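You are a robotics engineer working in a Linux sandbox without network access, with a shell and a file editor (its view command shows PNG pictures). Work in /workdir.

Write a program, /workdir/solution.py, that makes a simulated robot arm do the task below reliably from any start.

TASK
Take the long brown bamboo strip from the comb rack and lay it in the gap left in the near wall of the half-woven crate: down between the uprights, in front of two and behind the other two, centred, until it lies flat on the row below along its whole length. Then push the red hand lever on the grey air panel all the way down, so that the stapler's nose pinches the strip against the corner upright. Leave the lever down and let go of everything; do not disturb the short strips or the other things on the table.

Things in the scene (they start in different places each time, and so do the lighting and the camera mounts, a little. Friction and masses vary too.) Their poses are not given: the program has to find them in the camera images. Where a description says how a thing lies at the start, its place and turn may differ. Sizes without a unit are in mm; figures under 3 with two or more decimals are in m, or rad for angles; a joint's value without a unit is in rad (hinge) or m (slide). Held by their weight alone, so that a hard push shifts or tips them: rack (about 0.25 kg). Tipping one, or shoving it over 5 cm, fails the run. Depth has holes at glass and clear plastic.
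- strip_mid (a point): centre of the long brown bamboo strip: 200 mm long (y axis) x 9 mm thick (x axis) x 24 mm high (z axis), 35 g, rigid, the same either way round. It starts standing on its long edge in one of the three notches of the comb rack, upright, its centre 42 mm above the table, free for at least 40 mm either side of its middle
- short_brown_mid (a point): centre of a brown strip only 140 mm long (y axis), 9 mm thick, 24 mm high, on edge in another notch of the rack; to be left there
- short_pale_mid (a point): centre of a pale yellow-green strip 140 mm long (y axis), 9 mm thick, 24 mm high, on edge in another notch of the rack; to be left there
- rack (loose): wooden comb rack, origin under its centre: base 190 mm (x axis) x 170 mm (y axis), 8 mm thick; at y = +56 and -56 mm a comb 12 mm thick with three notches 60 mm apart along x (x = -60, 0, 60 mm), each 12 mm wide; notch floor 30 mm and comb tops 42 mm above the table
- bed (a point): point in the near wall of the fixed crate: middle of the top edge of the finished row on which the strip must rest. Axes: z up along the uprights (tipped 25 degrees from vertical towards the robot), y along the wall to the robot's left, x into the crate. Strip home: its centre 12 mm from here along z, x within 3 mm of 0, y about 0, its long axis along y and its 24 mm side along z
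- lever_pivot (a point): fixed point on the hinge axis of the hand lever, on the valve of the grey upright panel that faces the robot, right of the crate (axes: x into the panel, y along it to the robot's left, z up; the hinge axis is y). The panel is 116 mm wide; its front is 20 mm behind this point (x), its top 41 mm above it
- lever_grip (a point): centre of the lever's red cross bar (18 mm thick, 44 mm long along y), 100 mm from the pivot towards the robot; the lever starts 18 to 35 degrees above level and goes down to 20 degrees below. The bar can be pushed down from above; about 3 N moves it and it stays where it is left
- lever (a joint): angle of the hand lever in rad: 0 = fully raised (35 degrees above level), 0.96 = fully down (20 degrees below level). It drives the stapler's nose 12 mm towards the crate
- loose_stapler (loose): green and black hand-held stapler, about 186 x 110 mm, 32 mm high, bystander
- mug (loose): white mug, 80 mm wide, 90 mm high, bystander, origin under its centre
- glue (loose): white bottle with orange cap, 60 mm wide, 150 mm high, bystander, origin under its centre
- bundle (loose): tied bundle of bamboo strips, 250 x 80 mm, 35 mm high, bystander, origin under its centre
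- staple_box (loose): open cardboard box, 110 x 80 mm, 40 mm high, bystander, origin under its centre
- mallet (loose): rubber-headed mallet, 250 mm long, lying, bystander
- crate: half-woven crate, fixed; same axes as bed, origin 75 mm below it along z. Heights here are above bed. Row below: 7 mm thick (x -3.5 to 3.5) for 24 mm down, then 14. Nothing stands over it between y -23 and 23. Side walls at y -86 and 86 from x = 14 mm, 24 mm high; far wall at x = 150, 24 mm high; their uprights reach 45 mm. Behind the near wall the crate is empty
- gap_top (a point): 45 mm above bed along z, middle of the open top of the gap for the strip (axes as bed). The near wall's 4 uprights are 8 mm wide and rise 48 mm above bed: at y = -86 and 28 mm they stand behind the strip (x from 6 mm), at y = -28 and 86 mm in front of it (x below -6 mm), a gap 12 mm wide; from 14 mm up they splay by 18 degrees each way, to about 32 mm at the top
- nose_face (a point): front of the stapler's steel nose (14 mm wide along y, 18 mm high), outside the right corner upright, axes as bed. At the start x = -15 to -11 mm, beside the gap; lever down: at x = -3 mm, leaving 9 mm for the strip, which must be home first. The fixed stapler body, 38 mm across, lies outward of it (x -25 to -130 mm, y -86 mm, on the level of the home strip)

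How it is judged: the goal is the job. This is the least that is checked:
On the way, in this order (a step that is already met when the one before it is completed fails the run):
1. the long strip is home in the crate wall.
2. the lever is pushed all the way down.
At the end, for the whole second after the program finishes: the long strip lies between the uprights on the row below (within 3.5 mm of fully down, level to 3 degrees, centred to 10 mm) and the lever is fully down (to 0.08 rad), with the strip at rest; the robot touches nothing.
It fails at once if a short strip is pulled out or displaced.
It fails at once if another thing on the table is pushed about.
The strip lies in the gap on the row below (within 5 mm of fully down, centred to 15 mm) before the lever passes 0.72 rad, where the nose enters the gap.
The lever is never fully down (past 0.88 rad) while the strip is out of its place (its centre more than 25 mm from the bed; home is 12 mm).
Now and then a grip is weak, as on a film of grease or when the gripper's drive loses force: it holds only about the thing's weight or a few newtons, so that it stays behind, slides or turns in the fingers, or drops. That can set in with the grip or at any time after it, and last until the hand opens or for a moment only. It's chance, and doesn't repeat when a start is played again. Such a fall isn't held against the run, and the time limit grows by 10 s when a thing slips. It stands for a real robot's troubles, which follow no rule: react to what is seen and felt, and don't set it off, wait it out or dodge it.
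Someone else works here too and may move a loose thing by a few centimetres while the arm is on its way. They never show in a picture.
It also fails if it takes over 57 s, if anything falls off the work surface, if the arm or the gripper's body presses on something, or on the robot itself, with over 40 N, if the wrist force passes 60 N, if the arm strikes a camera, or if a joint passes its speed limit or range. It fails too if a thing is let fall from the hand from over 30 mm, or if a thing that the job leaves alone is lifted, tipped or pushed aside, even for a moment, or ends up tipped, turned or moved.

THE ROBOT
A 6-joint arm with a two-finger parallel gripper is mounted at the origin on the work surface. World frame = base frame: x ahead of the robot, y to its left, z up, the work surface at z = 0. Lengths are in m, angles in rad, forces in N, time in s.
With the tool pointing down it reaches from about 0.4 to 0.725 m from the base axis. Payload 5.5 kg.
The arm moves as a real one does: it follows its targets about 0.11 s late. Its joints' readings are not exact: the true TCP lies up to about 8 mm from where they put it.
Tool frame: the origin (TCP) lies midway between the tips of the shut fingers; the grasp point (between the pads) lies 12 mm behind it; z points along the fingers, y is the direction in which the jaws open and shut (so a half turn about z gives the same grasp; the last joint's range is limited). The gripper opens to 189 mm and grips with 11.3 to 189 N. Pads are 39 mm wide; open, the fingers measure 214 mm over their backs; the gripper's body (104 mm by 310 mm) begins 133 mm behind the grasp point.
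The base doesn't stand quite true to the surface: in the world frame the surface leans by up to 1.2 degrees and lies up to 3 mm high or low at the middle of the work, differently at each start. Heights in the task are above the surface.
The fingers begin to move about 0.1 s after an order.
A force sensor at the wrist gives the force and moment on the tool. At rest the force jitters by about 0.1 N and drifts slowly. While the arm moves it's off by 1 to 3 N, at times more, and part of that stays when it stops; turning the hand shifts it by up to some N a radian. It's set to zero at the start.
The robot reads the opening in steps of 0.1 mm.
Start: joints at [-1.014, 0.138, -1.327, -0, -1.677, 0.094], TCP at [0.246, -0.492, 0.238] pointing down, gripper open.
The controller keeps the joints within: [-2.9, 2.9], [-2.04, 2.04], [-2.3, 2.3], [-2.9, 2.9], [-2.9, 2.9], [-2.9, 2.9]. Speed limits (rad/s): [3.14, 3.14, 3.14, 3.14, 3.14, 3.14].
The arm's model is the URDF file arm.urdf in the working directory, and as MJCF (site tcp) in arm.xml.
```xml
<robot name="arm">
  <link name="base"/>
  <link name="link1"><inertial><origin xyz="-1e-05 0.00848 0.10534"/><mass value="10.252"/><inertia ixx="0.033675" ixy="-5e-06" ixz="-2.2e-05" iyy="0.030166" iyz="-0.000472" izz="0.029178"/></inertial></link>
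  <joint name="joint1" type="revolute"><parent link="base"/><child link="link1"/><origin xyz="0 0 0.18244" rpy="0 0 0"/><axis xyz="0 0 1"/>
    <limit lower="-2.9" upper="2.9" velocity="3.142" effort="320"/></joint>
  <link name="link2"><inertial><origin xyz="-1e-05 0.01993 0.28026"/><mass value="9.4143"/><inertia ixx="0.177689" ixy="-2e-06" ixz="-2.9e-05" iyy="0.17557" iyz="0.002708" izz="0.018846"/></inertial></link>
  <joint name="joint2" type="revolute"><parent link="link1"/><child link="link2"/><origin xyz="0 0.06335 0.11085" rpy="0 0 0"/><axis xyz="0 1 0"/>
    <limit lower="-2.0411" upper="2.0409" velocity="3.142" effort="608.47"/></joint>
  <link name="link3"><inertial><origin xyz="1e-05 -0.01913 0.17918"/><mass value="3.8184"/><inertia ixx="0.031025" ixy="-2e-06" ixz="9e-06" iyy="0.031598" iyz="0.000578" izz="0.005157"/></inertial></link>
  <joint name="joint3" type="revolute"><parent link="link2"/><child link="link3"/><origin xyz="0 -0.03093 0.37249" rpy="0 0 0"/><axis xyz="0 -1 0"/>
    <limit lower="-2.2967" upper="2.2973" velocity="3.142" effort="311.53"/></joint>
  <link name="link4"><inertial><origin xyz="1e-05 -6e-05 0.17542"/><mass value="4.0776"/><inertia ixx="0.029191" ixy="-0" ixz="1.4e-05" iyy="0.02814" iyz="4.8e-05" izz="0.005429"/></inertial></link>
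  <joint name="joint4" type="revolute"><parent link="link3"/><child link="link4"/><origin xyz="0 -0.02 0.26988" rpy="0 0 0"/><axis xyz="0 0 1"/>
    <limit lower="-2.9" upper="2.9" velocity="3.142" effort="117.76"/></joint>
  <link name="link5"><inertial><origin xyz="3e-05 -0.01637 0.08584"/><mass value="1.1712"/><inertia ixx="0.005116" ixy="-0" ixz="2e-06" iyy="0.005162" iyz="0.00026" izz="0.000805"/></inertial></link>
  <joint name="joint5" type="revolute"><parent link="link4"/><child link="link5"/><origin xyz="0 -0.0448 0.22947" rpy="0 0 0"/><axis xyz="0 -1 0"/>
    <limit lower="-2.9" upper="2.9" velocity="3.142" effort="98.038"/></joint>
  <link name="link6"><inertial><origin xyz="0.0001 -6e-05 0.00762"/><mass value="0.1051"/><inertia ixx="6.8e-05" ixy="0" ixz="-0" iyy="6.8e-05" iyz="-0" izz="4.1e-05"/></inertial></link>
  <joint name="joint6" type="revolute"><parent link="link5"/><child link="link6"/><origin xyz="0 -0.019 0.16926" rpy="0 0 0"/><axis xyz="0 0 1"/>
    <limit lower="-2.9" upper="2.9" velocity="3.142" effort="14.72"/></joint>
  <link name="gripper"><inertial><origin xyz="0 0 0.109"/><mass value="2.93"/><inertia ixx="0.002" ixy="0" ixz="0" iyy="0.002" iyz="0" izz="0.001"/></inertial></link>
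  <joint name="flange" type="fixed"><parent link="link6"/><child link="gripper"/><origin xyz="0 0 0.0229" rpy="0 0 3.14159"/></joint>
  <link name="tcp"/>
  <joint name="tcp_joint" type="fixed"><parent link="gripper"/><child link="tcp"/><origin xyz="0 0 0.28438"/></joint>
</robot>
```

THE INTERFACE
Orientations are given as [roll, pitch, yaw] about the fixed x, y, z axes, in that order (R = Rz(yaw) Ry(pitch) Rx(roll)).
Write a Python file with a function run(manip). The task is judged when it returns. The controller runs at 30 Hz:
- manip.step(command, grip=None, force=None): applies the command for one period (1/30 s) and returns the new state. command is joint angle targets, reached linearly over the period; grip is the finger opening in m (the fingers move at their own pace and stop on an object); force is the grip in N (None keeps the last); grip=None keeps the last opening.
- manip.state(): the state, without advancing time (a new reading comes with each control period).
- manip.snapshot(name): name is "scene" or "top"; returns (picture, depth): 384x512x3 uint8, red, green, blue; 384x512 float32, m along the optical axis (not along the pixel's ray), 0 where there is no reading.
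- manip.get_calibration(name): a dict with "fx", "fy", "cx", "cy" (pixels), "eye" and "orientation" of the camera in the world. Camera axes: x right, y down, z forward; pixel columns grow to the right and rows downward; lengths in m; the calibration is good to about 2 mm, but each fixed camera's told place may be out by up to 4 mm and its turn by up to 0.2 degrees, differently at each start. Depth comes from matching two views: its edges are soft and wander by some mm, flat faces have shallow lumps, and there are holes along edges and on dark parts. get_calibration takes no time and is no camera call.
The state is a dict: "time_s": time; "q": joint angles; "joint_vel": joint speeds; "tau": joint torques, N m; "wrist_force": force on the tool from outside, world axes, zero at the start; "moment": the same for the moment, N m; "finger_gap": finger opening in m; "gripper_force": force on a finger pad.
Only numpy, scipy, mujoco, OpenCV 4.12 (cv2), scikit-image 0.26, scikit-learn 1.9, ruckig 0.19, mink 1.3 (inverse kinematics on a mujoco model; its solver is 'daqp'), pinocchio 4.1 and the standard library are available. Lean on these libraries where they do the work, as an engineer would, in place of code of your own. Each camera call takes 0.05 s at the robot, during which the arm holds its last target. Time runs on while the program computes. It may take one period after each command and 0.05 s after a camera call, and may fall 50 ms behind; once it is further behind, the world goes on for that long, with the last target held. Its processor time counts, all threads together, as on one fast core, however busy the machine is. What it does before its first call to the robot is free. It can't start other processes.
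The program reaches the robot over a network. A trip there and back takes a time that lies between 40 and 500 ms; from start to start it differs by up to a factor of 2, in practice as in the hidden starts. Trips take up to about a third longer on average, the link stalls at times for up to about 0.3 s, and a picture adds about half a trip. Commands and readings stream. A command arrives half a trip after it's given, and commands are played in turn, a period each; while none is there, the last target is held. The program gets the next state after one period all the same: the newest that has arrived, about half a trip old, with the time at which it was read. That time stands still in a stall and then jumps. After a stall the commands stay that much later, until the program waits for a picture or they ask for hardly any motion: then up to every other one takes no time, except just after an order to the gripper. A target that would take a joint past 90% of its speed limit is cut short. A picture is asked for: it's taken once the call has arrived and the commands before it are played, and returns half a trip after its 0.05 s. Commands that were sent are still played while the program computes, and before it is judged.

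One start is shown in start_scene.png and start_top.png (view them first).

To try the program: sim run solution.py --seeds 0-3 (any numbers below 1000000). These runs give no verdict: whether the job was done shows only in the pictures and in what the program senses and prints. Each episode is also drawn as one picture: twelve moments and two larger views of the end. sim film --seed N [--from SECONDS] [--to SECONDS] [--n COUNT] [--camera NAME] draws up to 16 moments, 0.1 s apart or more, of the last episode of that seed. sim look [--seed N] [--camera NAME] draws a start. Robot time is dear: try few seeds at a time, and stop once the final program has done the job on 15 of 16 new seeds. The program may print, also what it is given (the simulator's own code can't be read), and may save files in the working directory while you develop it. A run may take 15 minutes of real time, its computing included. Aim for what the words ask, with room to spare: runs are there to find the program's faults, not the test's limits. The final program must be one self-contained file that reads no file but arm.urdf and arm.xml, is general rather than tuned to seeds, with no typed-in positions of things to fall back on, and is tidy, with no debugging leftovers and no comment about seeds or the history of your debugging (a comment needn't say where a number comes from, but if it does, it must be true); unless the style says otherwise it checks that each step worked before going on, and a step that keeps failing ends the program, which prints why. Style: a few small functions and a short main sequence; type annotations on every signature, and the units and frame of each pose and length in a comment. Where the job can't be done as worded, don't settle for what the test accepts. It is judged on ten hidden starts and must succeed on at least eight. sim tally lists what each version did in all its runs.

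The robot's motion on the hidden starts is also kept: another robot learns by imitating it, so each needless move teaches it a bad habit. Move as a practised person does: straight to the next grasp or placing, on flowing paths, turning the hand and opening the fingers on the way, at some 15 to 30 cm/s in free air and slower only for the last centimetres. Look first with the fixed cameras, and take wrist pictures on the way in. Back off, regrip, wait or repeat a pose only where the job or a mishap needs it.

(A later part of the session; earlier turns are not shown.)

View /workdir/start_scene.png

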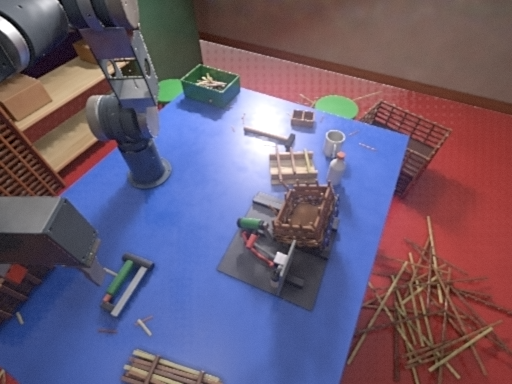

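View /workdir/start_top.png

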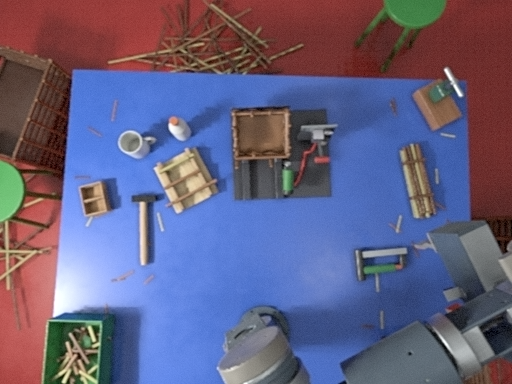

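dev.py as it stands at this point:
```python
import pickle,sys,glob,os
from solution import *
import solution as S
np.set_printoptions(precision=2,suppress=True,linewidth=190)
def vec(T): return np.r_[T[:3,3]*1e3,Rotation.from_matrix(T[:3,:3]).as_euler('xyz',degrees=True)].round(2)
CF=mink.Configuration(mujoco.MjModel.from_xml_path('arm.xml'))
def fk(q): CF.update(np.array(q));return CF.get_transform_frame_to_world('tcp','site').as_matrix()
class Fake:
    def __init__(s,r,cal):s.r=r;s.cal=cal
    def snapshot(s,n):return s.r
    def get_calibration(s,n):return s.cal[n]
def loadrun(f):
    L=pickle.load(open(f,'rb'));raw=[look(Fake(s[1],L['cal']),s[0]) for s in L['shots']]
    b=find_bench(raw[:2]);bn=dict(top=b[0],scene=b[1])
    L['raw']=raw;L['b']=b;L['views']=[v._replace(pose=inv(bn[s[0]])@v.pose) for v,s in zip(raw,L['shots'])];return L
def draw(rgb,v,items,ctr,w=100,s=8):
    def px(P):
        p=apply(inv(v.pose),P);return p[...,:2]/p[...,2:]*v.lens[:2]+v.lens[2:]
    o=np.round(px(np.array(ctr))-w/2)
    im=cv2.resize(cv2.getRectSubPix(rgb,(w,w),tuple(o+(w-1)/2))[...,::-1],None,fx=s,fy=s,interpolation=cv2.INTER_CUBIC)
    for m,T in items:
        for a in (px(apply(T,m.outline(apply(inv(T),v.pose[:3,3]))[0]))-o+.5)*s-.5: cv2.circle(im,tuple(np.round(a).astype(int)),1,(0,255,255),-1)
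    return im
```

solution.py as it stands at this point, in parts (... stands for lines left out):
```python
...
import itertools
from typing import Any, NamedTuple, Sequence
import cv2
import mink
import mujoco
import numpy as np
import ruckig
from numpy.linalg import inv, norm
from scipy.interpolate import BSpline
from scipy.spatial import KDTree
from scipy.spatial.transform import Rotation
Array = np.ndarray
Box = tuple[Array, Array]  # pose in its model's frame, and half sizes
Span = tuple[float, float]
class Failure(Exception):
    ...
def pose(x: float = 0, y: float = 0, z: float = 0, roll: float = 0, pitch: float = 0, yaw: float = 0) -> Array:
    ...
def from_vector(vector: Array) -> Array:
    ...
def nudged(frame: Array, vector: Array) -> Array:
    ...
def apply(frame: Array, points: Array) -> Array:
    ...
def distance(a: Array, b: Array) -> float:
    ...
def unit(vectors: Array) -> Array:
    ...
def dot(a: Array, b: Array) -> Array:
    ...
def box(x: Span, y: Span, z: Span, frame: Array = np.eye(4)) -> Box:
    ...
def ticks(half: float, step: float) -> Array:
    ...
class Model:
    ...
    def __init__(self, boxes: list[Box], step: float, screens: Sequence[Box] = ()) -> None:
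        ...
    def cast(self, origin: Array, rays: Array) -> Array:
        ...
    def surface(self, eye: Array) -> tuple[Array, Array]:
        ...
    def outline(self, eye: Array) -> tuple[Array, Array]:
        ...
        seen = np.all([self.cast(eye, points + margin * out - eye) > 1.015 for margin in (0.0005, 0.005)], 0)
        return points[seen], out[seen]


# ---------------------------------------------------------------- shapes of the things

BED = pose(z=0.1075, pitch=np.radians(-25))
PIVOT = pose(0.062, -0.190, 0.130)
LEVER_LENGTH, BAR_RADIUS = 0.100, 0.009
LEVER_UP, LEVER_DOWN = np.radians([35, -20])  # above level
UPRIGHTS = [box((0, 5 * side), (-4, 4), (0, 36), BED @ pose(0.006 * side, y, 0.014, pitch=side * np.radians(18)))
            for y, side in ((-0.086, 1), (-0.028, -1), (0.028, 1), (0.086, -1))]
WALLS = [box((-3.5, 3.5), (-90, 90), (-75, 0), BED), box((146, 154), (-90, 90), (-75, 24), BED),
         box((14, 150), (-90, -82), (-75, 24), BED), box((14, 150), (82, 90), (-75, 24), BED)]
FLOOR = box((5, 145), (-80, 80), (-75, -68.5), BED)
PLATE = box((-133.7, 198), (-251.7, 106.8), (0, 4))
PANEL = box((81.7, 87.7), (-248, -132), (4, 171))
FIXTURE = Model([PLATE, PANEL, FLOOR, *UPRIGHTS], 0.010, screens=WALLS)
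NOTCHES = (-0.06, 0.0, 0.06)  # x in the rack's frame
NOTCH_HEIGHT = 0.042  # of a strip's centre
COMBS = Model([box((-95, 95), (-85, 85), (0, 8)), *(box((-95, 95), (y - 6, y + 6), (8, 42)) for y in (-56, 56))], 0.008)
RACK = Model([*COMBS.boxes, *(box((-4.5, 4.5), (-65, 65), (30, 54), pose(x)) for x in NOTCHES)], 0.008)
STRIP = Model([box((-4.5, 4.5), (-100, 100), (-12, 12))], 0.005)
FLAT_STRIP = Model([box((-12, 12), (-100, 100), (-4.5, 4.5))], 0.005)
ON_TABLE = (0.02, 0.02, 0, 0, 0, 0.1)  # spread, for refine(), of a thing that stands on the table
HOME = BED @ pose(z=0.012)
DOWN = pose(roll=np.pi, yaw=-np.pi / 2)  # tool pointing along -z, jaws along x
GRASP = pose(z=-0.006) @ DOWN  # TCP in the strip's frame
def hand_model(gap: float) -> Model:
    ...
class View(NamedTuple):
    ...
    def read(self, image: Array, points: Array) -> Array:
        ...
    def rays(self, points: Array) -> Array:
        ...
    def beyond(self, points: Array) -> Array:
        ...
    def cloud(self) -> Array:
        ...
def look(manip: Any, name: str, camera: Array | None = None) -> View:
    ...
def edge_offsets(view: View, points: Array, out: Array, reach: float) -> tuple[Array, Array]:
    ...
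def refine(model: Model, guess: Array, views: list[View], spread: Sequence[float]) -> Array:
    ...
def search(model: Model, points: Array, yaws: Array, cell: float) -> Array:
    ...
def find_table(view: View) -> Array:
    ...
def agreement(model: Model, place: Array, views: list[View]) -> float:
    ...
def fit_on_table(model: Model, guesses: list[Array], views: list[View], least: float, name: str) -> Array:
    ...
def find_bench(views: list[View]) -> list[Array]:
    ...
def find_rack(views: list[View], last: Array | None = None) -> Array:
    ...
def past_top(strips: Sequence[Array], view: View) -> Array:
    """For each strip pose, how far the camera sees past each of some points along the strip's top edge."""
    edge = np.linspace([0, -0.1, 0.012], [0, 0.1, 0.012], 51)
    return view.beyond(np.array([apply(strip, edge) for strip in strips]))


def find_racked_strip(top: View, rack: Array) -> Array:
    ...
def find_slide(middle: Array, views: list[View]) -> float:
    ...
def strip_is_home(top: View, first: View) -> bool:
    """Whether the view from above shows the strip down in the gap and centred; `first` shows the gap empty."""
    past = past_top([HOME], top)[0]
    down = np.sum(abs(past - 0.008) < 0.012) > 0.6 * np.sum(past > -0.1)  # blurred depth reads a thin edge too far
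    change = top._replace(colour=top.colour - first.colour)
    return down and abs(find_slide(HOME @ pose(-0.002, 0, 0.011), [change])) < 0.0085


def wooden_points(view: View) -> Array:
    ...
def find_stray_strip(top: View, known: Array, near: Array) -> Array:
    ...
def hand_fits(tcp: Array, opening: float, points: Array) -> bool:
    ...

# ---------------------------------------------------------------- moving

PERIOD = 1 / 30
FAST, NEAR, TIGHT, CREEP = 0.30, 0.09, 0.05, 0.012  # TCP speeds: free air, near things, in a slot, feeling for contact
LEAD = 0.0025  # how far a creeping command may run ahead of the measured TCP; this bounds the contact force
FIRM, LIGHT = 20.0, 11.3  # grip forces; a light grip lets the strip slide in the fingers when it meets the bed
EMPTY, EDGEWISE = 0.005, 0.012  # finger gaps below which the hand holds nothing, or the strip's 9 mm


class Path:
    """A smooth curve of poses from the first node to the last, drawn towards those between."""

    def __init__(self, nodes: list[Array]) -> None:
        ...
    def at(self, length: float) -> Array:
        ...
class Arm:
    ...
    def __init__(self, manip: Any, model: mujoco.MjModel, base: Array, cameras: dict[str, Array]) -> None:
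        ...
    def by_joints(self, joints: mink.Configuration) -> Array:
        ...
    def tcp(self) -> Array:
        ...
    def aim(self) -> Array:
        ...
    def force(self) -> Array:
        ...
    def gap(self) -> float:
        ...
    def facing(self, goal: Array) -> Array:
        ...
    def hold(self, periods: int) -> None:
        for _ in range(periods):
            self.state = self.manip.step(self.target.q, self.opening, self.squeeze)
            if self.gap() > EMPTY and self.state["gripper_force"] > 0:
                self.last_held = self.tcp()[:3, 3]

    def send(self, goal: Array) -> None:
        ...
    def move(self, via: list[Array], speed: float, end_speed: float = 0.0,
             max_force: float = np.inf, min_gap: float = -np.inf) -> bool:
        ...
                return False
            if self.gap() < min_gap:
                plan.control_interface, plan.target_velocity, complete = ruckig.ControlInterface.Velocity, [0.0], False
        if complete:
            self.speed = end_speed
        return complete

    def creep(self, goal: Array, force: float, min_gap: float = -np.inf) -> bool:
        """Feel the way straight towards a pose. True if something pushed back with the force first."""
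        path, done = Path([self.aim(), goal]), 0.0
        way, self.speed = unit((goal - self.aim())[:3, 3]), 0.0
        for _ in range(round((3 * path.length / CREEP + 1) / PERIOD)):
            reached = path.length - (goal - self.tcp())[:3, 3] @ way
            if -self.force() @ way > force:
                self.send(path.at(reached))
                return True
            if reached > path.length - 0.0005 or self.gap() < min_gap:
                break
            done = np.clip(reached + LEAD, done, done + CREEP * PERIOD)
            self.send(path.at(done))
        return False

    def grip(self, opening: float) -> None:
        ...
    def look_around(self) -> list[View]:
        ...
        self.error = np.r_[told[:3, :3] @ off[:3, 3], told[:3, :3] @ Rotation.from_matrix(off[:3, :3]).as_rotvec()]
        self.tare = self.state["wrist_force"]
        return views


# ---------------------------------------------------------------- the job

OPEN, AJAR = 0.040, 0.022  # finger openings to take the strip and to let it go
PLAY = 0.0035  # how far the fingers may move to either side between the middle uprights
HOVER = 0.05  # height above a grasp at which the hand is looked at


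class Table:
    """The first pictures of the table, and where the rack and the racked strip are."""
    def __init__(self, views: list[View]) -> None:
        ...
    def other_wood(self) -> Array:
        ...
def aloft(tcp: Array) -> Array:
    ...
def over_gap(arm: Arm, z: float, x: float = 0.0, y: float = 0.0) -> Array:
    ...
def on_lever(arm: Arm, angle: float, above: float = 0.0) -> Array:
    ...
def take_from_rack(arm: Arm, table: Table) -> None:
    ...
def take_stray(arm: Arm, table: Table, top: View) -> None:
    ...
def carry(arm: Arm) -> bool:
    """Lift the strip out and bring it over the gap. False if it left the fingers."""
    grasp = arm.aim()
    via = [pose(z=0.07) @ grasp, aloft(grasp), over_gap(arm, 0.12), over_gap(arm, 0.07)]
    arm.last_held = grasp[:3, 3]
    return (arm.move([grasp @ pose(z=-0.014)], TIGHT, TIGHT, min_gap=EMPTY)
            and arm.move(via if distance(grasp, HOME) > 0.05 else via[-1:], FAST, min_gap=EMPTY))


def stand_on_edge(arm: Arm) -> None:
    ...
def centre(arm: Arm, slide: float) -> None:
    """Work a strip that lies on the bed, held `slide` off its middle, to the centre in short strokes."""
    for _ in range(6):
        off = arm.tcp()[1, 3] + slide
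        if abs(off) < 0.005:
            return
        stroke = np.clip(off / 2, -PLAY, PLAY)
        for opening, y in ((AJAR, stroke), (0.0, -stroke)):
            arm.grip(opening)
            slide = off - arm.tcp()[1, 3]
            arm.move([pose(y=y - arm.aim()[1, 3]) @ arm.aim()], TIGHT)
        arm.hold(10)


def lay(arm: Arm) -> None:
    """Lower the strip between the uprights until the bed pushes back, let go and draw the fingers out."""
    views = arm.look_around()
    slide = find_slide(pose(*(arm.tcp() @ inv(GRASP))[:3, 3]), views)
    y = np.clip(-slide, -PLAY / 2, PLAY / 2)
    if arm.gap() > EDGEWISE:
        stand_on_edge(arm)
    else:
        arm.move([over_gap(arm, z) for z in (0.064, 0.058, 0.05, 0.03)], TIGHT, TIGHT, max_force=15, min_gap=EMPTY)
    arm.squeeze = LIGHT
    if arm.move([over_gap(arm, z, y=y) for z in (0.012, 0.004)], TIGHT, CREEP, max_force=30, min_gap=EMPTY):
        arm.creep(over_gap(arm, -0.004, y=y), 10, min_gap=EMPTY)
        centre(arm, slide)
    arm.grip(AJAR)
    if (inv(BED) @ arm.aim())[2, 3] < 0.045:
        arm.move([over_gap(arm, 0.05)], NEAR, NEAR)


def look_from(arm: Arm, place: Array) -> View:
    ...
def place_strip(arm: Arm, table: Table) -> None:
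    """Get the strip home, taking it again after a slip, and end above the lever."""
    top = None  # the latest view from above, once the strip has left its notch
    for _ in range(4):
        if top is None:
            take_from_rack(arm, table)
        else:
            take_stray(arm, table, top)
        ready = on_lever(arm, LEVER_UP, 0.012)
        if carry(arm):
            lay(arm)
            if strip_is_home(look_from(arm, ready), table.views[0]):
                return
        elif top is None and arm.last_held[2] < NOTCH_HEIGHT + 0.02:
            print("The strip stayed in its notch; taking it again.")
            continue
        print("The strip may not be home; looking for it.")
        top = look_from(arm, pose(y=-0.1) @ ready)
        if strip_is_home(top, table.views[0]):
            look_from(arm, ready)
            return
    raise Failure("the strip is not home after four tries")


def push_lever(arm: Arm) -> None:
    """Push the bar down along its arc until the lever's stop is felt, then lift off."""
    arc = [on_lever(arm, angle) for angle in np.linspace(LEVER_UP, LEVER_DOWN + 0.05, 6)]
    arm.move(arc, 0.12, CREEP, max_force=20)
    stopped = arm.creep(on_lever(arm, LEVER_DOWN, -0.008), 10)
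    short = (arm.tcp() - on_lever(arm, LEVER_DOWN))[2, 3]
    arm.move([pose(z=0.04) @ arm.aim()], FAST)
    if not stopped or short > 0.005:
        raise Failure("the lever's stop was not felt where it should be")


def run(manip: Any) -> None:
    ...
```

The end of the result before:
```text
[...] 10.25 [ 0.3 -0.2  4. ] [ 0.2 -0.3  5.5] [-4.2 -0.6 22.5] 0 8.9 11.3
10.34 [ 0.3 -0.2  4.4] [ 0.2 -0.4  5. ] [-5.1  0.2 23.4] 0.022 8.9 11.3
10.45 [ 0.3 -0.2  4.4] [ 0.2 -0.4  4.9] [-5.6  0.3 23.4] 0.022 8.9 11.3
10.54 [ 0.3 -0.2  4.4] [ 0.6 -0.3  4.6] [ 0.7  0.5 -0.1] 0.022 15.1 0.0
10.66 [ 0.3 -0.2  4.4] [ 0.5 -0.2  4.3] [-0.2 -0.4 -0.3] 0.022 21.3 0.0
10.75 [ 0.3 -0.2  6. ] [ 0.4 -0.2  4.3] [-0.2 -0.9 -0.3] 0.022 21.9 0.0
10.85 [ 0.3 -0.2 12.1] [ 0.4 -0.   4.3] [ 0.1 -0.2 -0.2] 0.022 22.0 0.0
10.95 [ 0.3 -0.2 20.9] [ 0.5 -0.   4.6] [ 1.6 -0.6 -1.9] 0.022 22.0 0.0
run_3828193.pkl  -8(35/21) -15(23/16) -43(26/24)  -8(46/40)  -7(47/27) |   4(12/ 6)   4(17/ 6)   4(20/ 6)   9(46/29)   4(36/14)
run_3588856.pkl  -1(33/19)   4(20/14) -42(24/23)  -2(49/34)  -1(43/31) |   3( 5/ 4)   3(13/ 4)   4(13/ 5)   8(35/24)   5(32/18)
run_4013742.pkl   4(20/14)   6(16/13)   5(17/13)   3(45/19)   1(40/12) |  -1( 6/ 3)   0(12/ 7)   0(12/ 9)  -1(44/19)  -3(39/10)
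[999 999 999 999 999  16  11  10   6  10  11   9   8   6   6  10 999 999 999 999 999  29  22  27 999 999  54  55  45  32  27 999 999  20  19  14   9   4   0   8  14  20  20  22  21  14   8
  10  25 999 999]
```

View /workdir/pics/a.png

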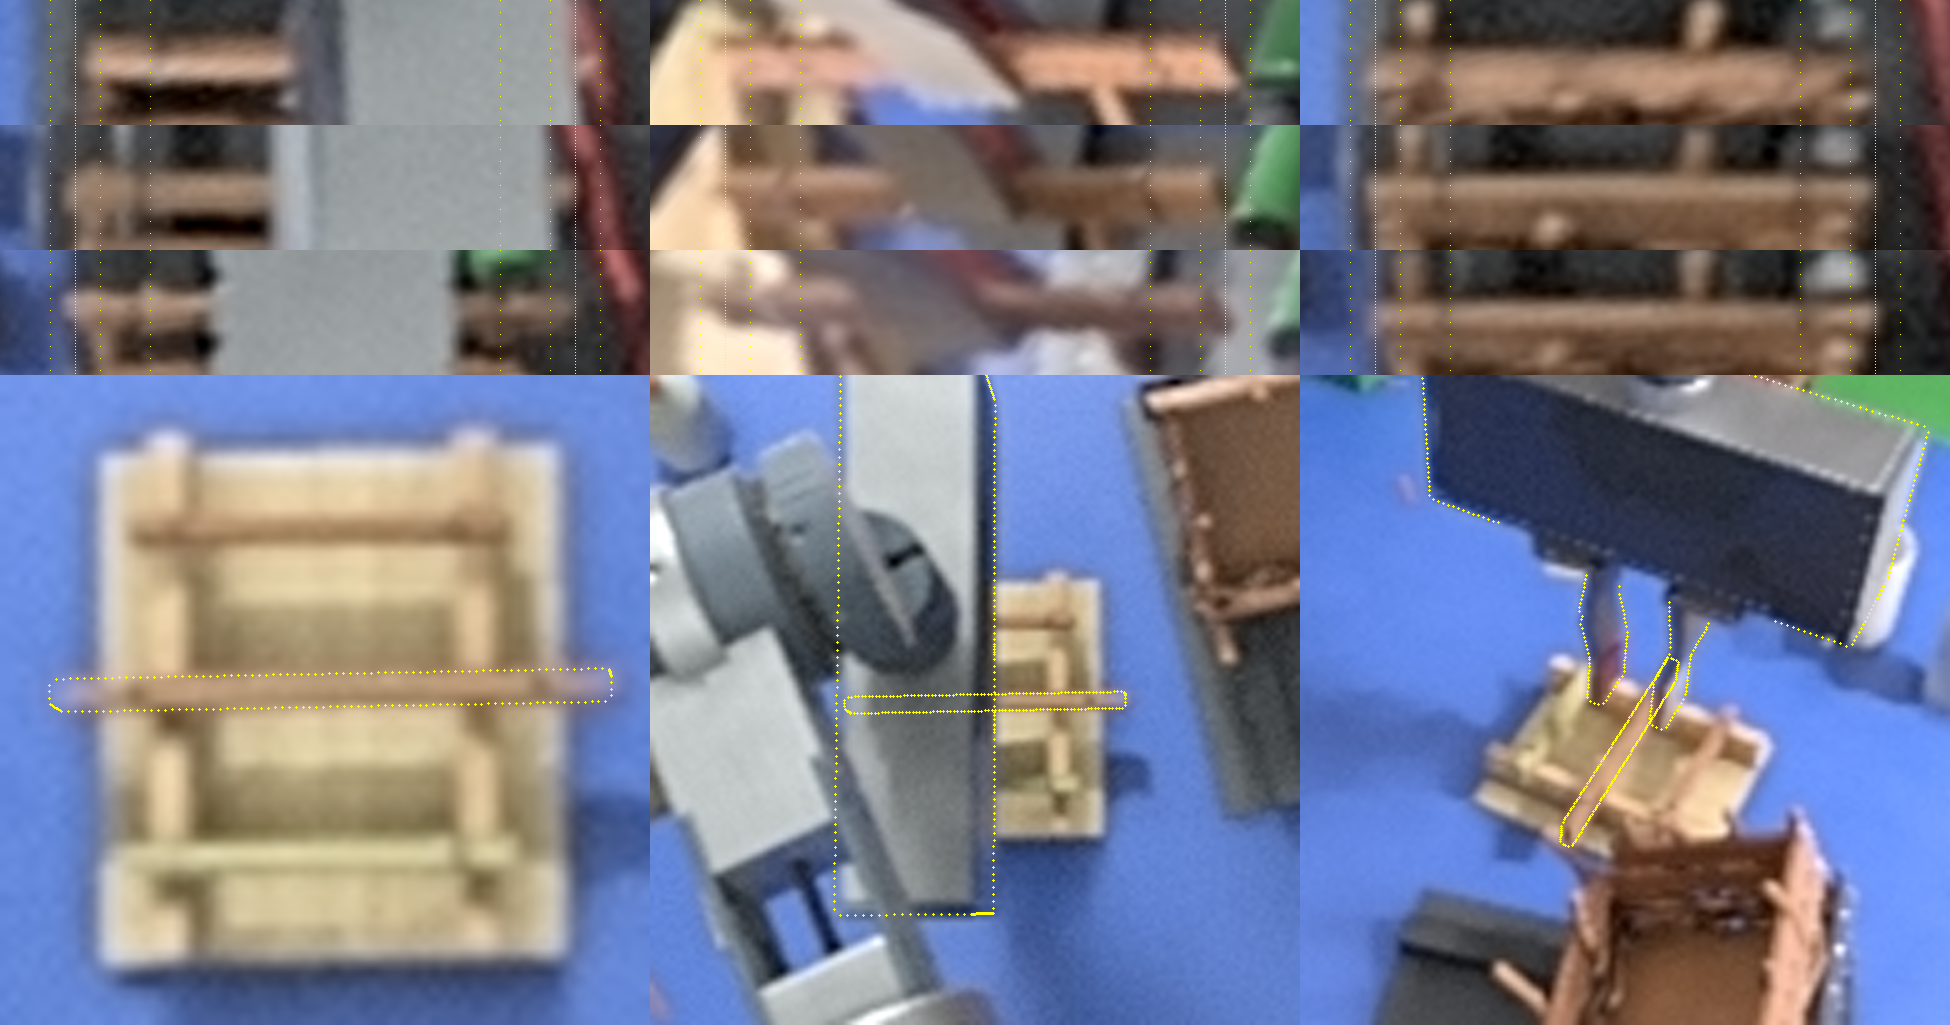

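```bash
cd /workdir; cat > t14.py <<'E'
from dev import *
for f in sorted(glob.glob(sys.argv[1]),key=os.path.getmtime):
    L=loadrun(f);V=L['views'];a=find_rack(V[:1]);print(f,vec(inv(refine(COMBS,a,V[:1],ON_TABLE))@refine(COMBS,a,[V[-2]],ON_TABLE))[[0,1,5]])
E
python3 t14.py 'data/run_*'
cat > t15.py <<'E'
from dev import *
im=np.full((1200,2000,3),255,'u1')
for n,f in enumerate(sorted(glob.glob('data/run_*'),key=os.path.getmtime)[-4:]):
    L=pickle.load(open(f,'rb'));St=L['steps'];cut=sorted({s[3] for s in L['shots']})
    a,b=cut[1+n%2],cut[2+n%2];C=np.array([s[0] for s in St[a:b]]);t=np.array([s[3]['time_s'] for s in St[a:b]]);Q=np.array([s[3]['q'] for s in St[a:b]]);tc=t[0]+np.arange(len(C))/30
    ds=np.arange(.1,.4,.002);d=ds[np.argmin([sum(np.abs(np.interp(t-d,tc,C[:,j])-Q[:,j]).sum() for j in range(6)) for d in ds])];print(d)
    for j in range(6):
        e=Q[:,j]-np.interp(t-d,tc,C[:,j]);v=np.interp(t-d,tc,np.gradient(C[:,j])*30)
        for y,c in((e*8000,(0,0,255)),(np.tanh(v*10)*60,(255,0,0)),(v*0,(0,0,0))): cv2.polylines(im,[np.c_[n*500+(t-t[0])*120,j*200+100-y][t-t[0]<4].astype('i4')],False,c)
cv2.imwrite('pics/a.png',im)
E
python3 t15.py
```

View /workdir/pics/a.png

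```text
data/run_3469169.pkl [-1.8  -0.21 -0.38]
data/run_4167133.pkl [-3.51 -0.65 -0.4 ]
data/run_3828193.pkl [-2.52 -0.81 -1.  ]
data/run_3588856.pkl [-1.55 -0.14  0.01]
data/run_4013742.pkl [-2.83 -1.01  0.33]
0.24200000000000013
0.27200000000000013
0.22400000000000012
0.30000000000000016
```

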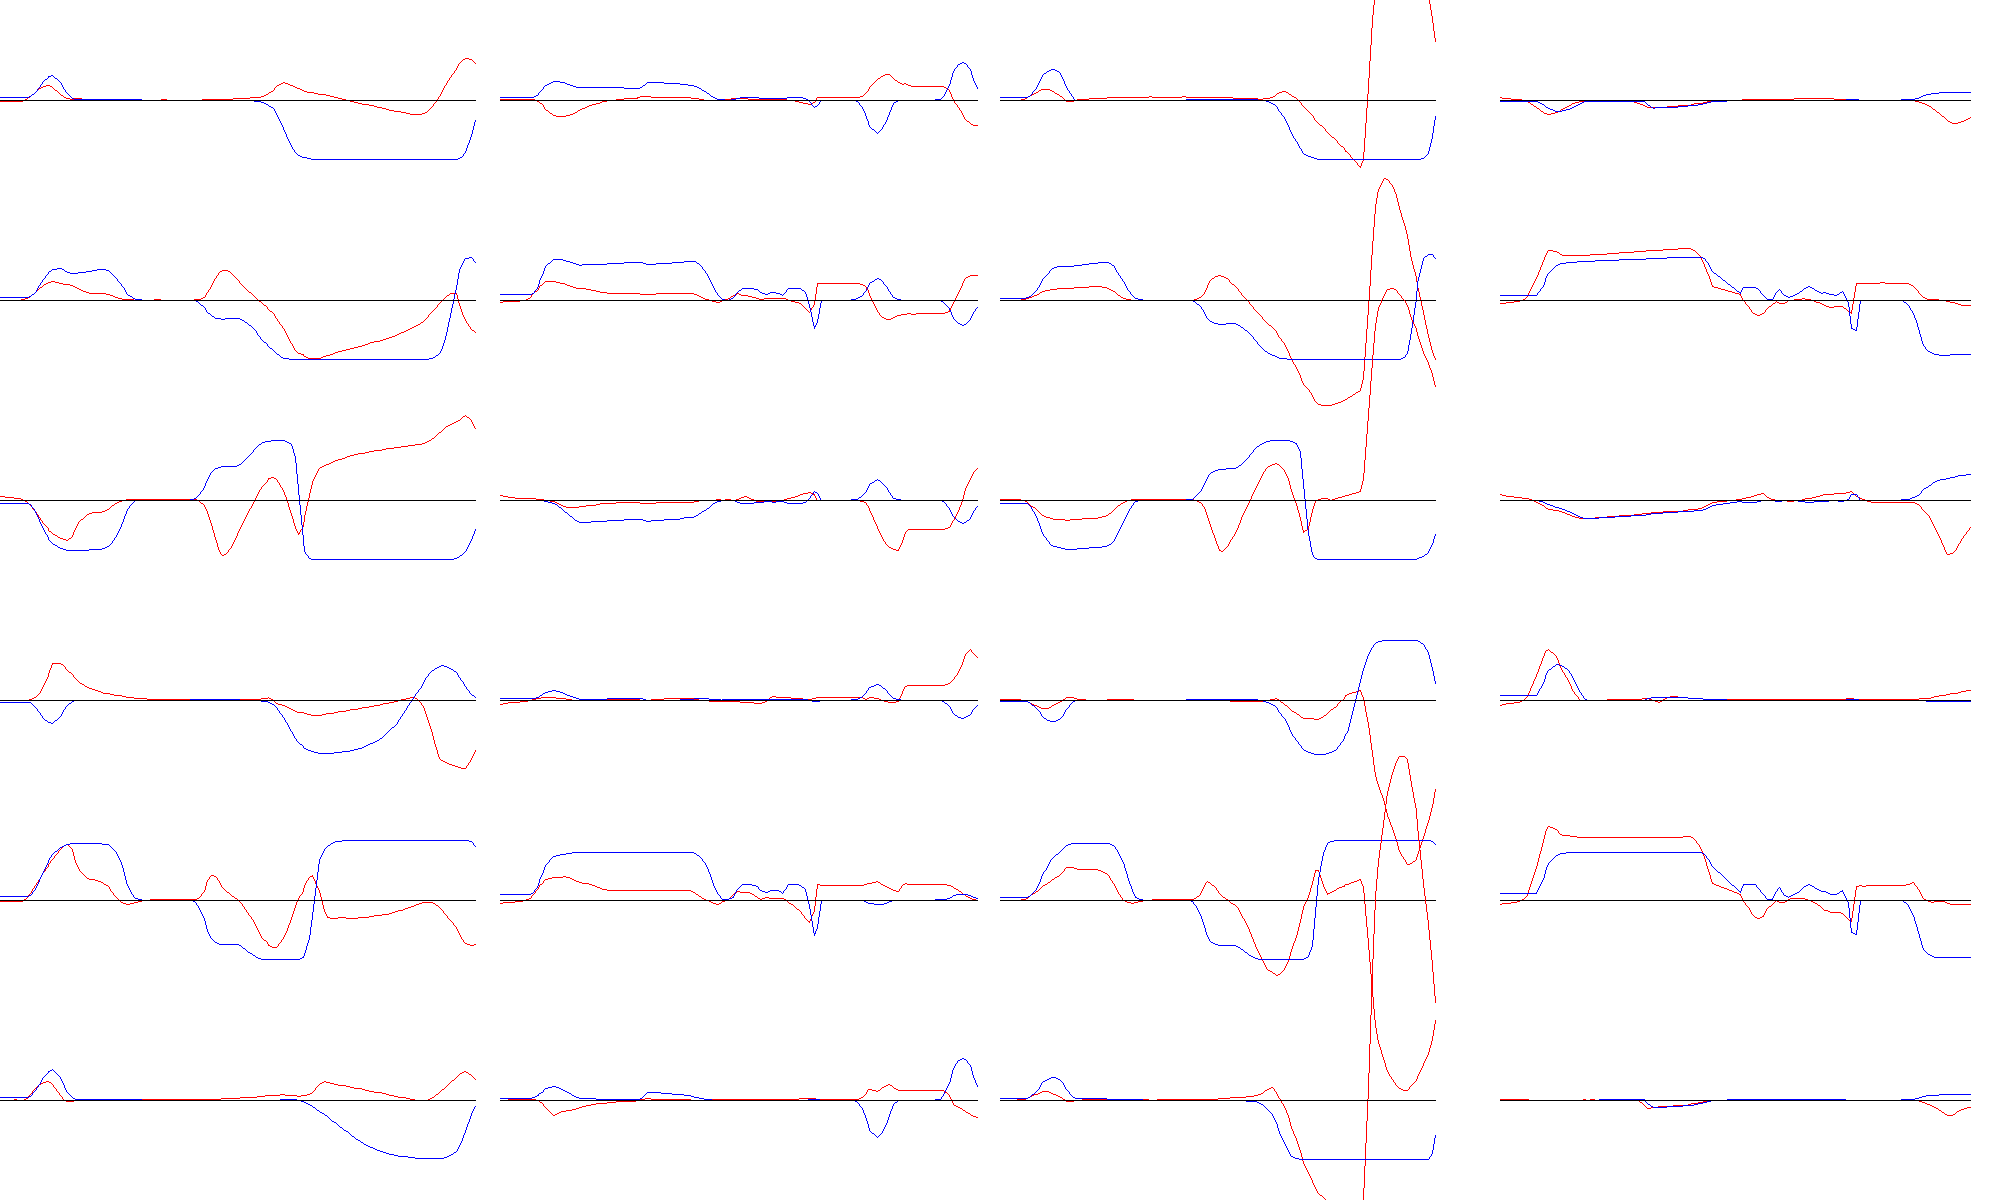

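```bash
cd /workdir; python3 - <<'E'
s=open('solution.py').read()
def rep(a,b):
    global s
    assert s.count(a)==1,a
    s=s.replace(a,b)
rep("-0.190, 0.130)","-0.190, 0.128)")
rep('''    edge = np.linspace([0, -0.1, 0.012], [0, 0.1, 0.012], 51)
    return view.beyond(np.array([apply(strip, edge) for strip in strips]))''','''    edges = np.array([np.linspace([x, -0.1, 0.012], [x, 0.1, 0.012], 51) for x in (-0.005, 0, 0.005)])
    return np.fmin.reduce(view.beyond(np.array([apply(strip, edges) for strip in strips])), axis=1)''')
rep("abs(past - 0.008) < 0.012) > 0.6","abs(past - 0.006) < 0.012) > 0.6")
rep('''            self.state = self.manip.step(self.target.q, self.opening, self.squeeze)
            if self.gap() > EMPTY and self.state["gripper_force"] > 0:
''','''            holding = self.opening == 0 and self.gap() > EMPTY
            self.state = self.manip.step(self.target.q, self.opening, self.squeeze)
            if holding:
''')
rep("EMPTY, EDGEWISE = 0.005,","EMPTY, EDGEWISE = 0.007,")
rep("0.040, 0.022  #","0.040, 0.028  #")
rep('''    def creep(self''','''    def draw_back(self, length: float, speed: float, min_gap: float = -np.inf) -> bool:
        """Back away along the fingers and keep going. As the joints reverse, their friction swings the
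        hand towards the robot, so the path leans the other way."""
        lean = pose(*0.004 * unit((self.aim() - self.base)[:2, 3]))
        return self.move([lean @ self.aim() @ pose(z=-z) for z in (0.006, 0.009, length)], speed, speed, min_gap=min_gap)

    def creep(self''')
rep('''    arm.last_held = grasp[:3, 3]
    return (arm.move([grasp @ pose(z=-0.014)], TIGHT, TIGHT, min_gap=EMPTY)''','''    return (arm.draw_back(0.014, TIGHT, min_gap=EMPTY)''')
rep('''    if (inv(BED) @ arm.aim())[2, 3] < 0.045:
        arm.move([over_gap(arm, 0.05)], NEAR, NEAR)''','''    arm.draw_back(max(0.014, 0.055 - (inv(BED) @ arm.aim())[2, 3]), NEAR)''')
rep("if abs(off) < 0.005:","if abs(off) < 0.006:")
rep("np.clip(-slide, -PLAY / 2, PLAY / 2)","np.clip(-slide / 2, -0.002, 0.002)")
rep("            arm.move([pose(y=y - arm.aim()[1, 3]) @ arm.aim()], TIGHT)\n        arm.hold(10)","            arm.move([pose(y=y - arm.aim()[1, 3]) @ arm.aim()], TIGHT)\n            arm.hold(10)")
rep("LEVER_DOWN + 0.05","LEVER_DOWN + 0.025")
rep('''        if carry(arm):
            lay(arm)''','''        held = arm.gap() > EMPTY
        if held and carry(arm):
            lay(arm)''')
rep("elif top is None and arm.last_held","elif held and top is None and arm.last_held")
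open('solution.py','w').write(s)
E
cat > drop_tail.py <<'E'

TAG='drop'
_hold=Arm.hold;_st=dict(n=0)
def _h(s,periods):
    if _st['n']==0 and s.opening==0 and .008<s.gap()<.01 and s.state['gripper_force']>5:
        p=s.aim()[:3,3];_st.setdefault('p0',p);frac=1-norm(p[:2]-[-.033,0])/norm(_st['p0'][:2]-[-.033,0])
        if WHEN(frac,p[2]):_st['n']=1;print('DROP at',p)
    if 0<_st['n']<OPENFOR:
        _st['n']+=1;s.opening=.013;_hold(s,periods);s.opening=0
    else:_hold(s,periods)
Arm.hold=_h
E
mk(){ (cat solution.py rec_tail.py; echo "WHEN=lambda f,z:$1"; echo "OPENFOR=$2"; cat drop_tail.py) > drop.py; }
mk 'f>.35' 5; sim run drop.py --seeds 4;  mk 'z>.039' 14; sim run drop.py --seeds 9
```

```text
seed 4: ran (28.07 s, 0.77 s of it while the program computed)
  peaks (forces smoothed over 0.04 s; joint_speed as a share of its limit): {'wrist_N': 42.01, 'joint_speed': 0.31}
  printed:
      find_rack [-268.1  411.1    0.     0.     0.   -11.2]
      find_racked_strip [-61.5   1.2  42.   -0.    0.   -0. ]
      find_rack [-268.7  409.6    0.     0.     0.   -11.2]
    DROP at [-0.23  0.27  0.2 ]
      move cut 8.7583 [-118.6  106.8  216.5] [ 0.5 -0.7  0.6] 0.0004
    The strip may not be home; looking for it.
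      strip_is_home False
      find_rack [-268.9  411.4    0.     0.    -0.   -11.4]
      find_stray_strip [ -87.5  217.4   -1.7    1.5   -0.  -171.7]
      hand_fits True
      creep True 15.4-17.1 [-0.2  0.1 -9.1] [-6.1 -0.4 22.9] 0.04
      find_slide 0.0
      creep False 22.2-26.7 [ 0.  -0.3 -0.4] [1.7 0.3 2.1] 0.0186
    Stopped: the strip does not roll onto its edge.
    data/drop_3773413.pkl
seed 4 drawn, picture: /workdir/pics/film_23_4.png
1 run
seed 9: ran (35.33 s, 1.04 s of it while the program computed)
  peaks (forces smoothed over 0.04 s; joint_speed as a share of its limit): {'wrist_N': 25.71, 'joint_speed': 0.44}
  printed:
      find_rack [-148.6  371.4    0.     0.    -0.    22.3]
      find_racked_strip [59.9  1.5 42.   0.   0.  -0.1]
      find_rack [-147.4  371.9    0.     0.    -0.    22.1]
    DROP at [-0.09  0.4   0.04]
      move cut 7.7583 [-82.6 316.3 186.2] [-0.4 -1.2  1.1] 0.0004
    The strip may not be home; looking for it.
      strip_is_home False
      find_rack [-148.6  371.4    0.     0.    -0.    22.4]
      find_stray_strip [-84.1 409.8  33.6  -2.   -0.   22.9]
      hand_fits True
      creep False 15.8-18.6 [ 0.1 -0.  -0.5] [0.2 0.2 0.2] 0.04
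      find_slide -0.006
      creep False 24.0-25.1 [-0.2 -0.1 -0.4] [-0.6  0.9  2.5] 0.0089
      find_slide -0.019
      strip_is_home False
    The strip may not be home; looking for it.
      find_slide -0.008
      strip_is_home True
      creep True 32.3-33.2 [ 0.1  0.3 -6.5] [ 1.9  1.3 14.3] 0.0005
    Done: the strip is home and the lever is down.
    data/drop_3869094.pkl
seed 9 drawn, picture: /workdir/pics/film_24_9.png
1 run
```

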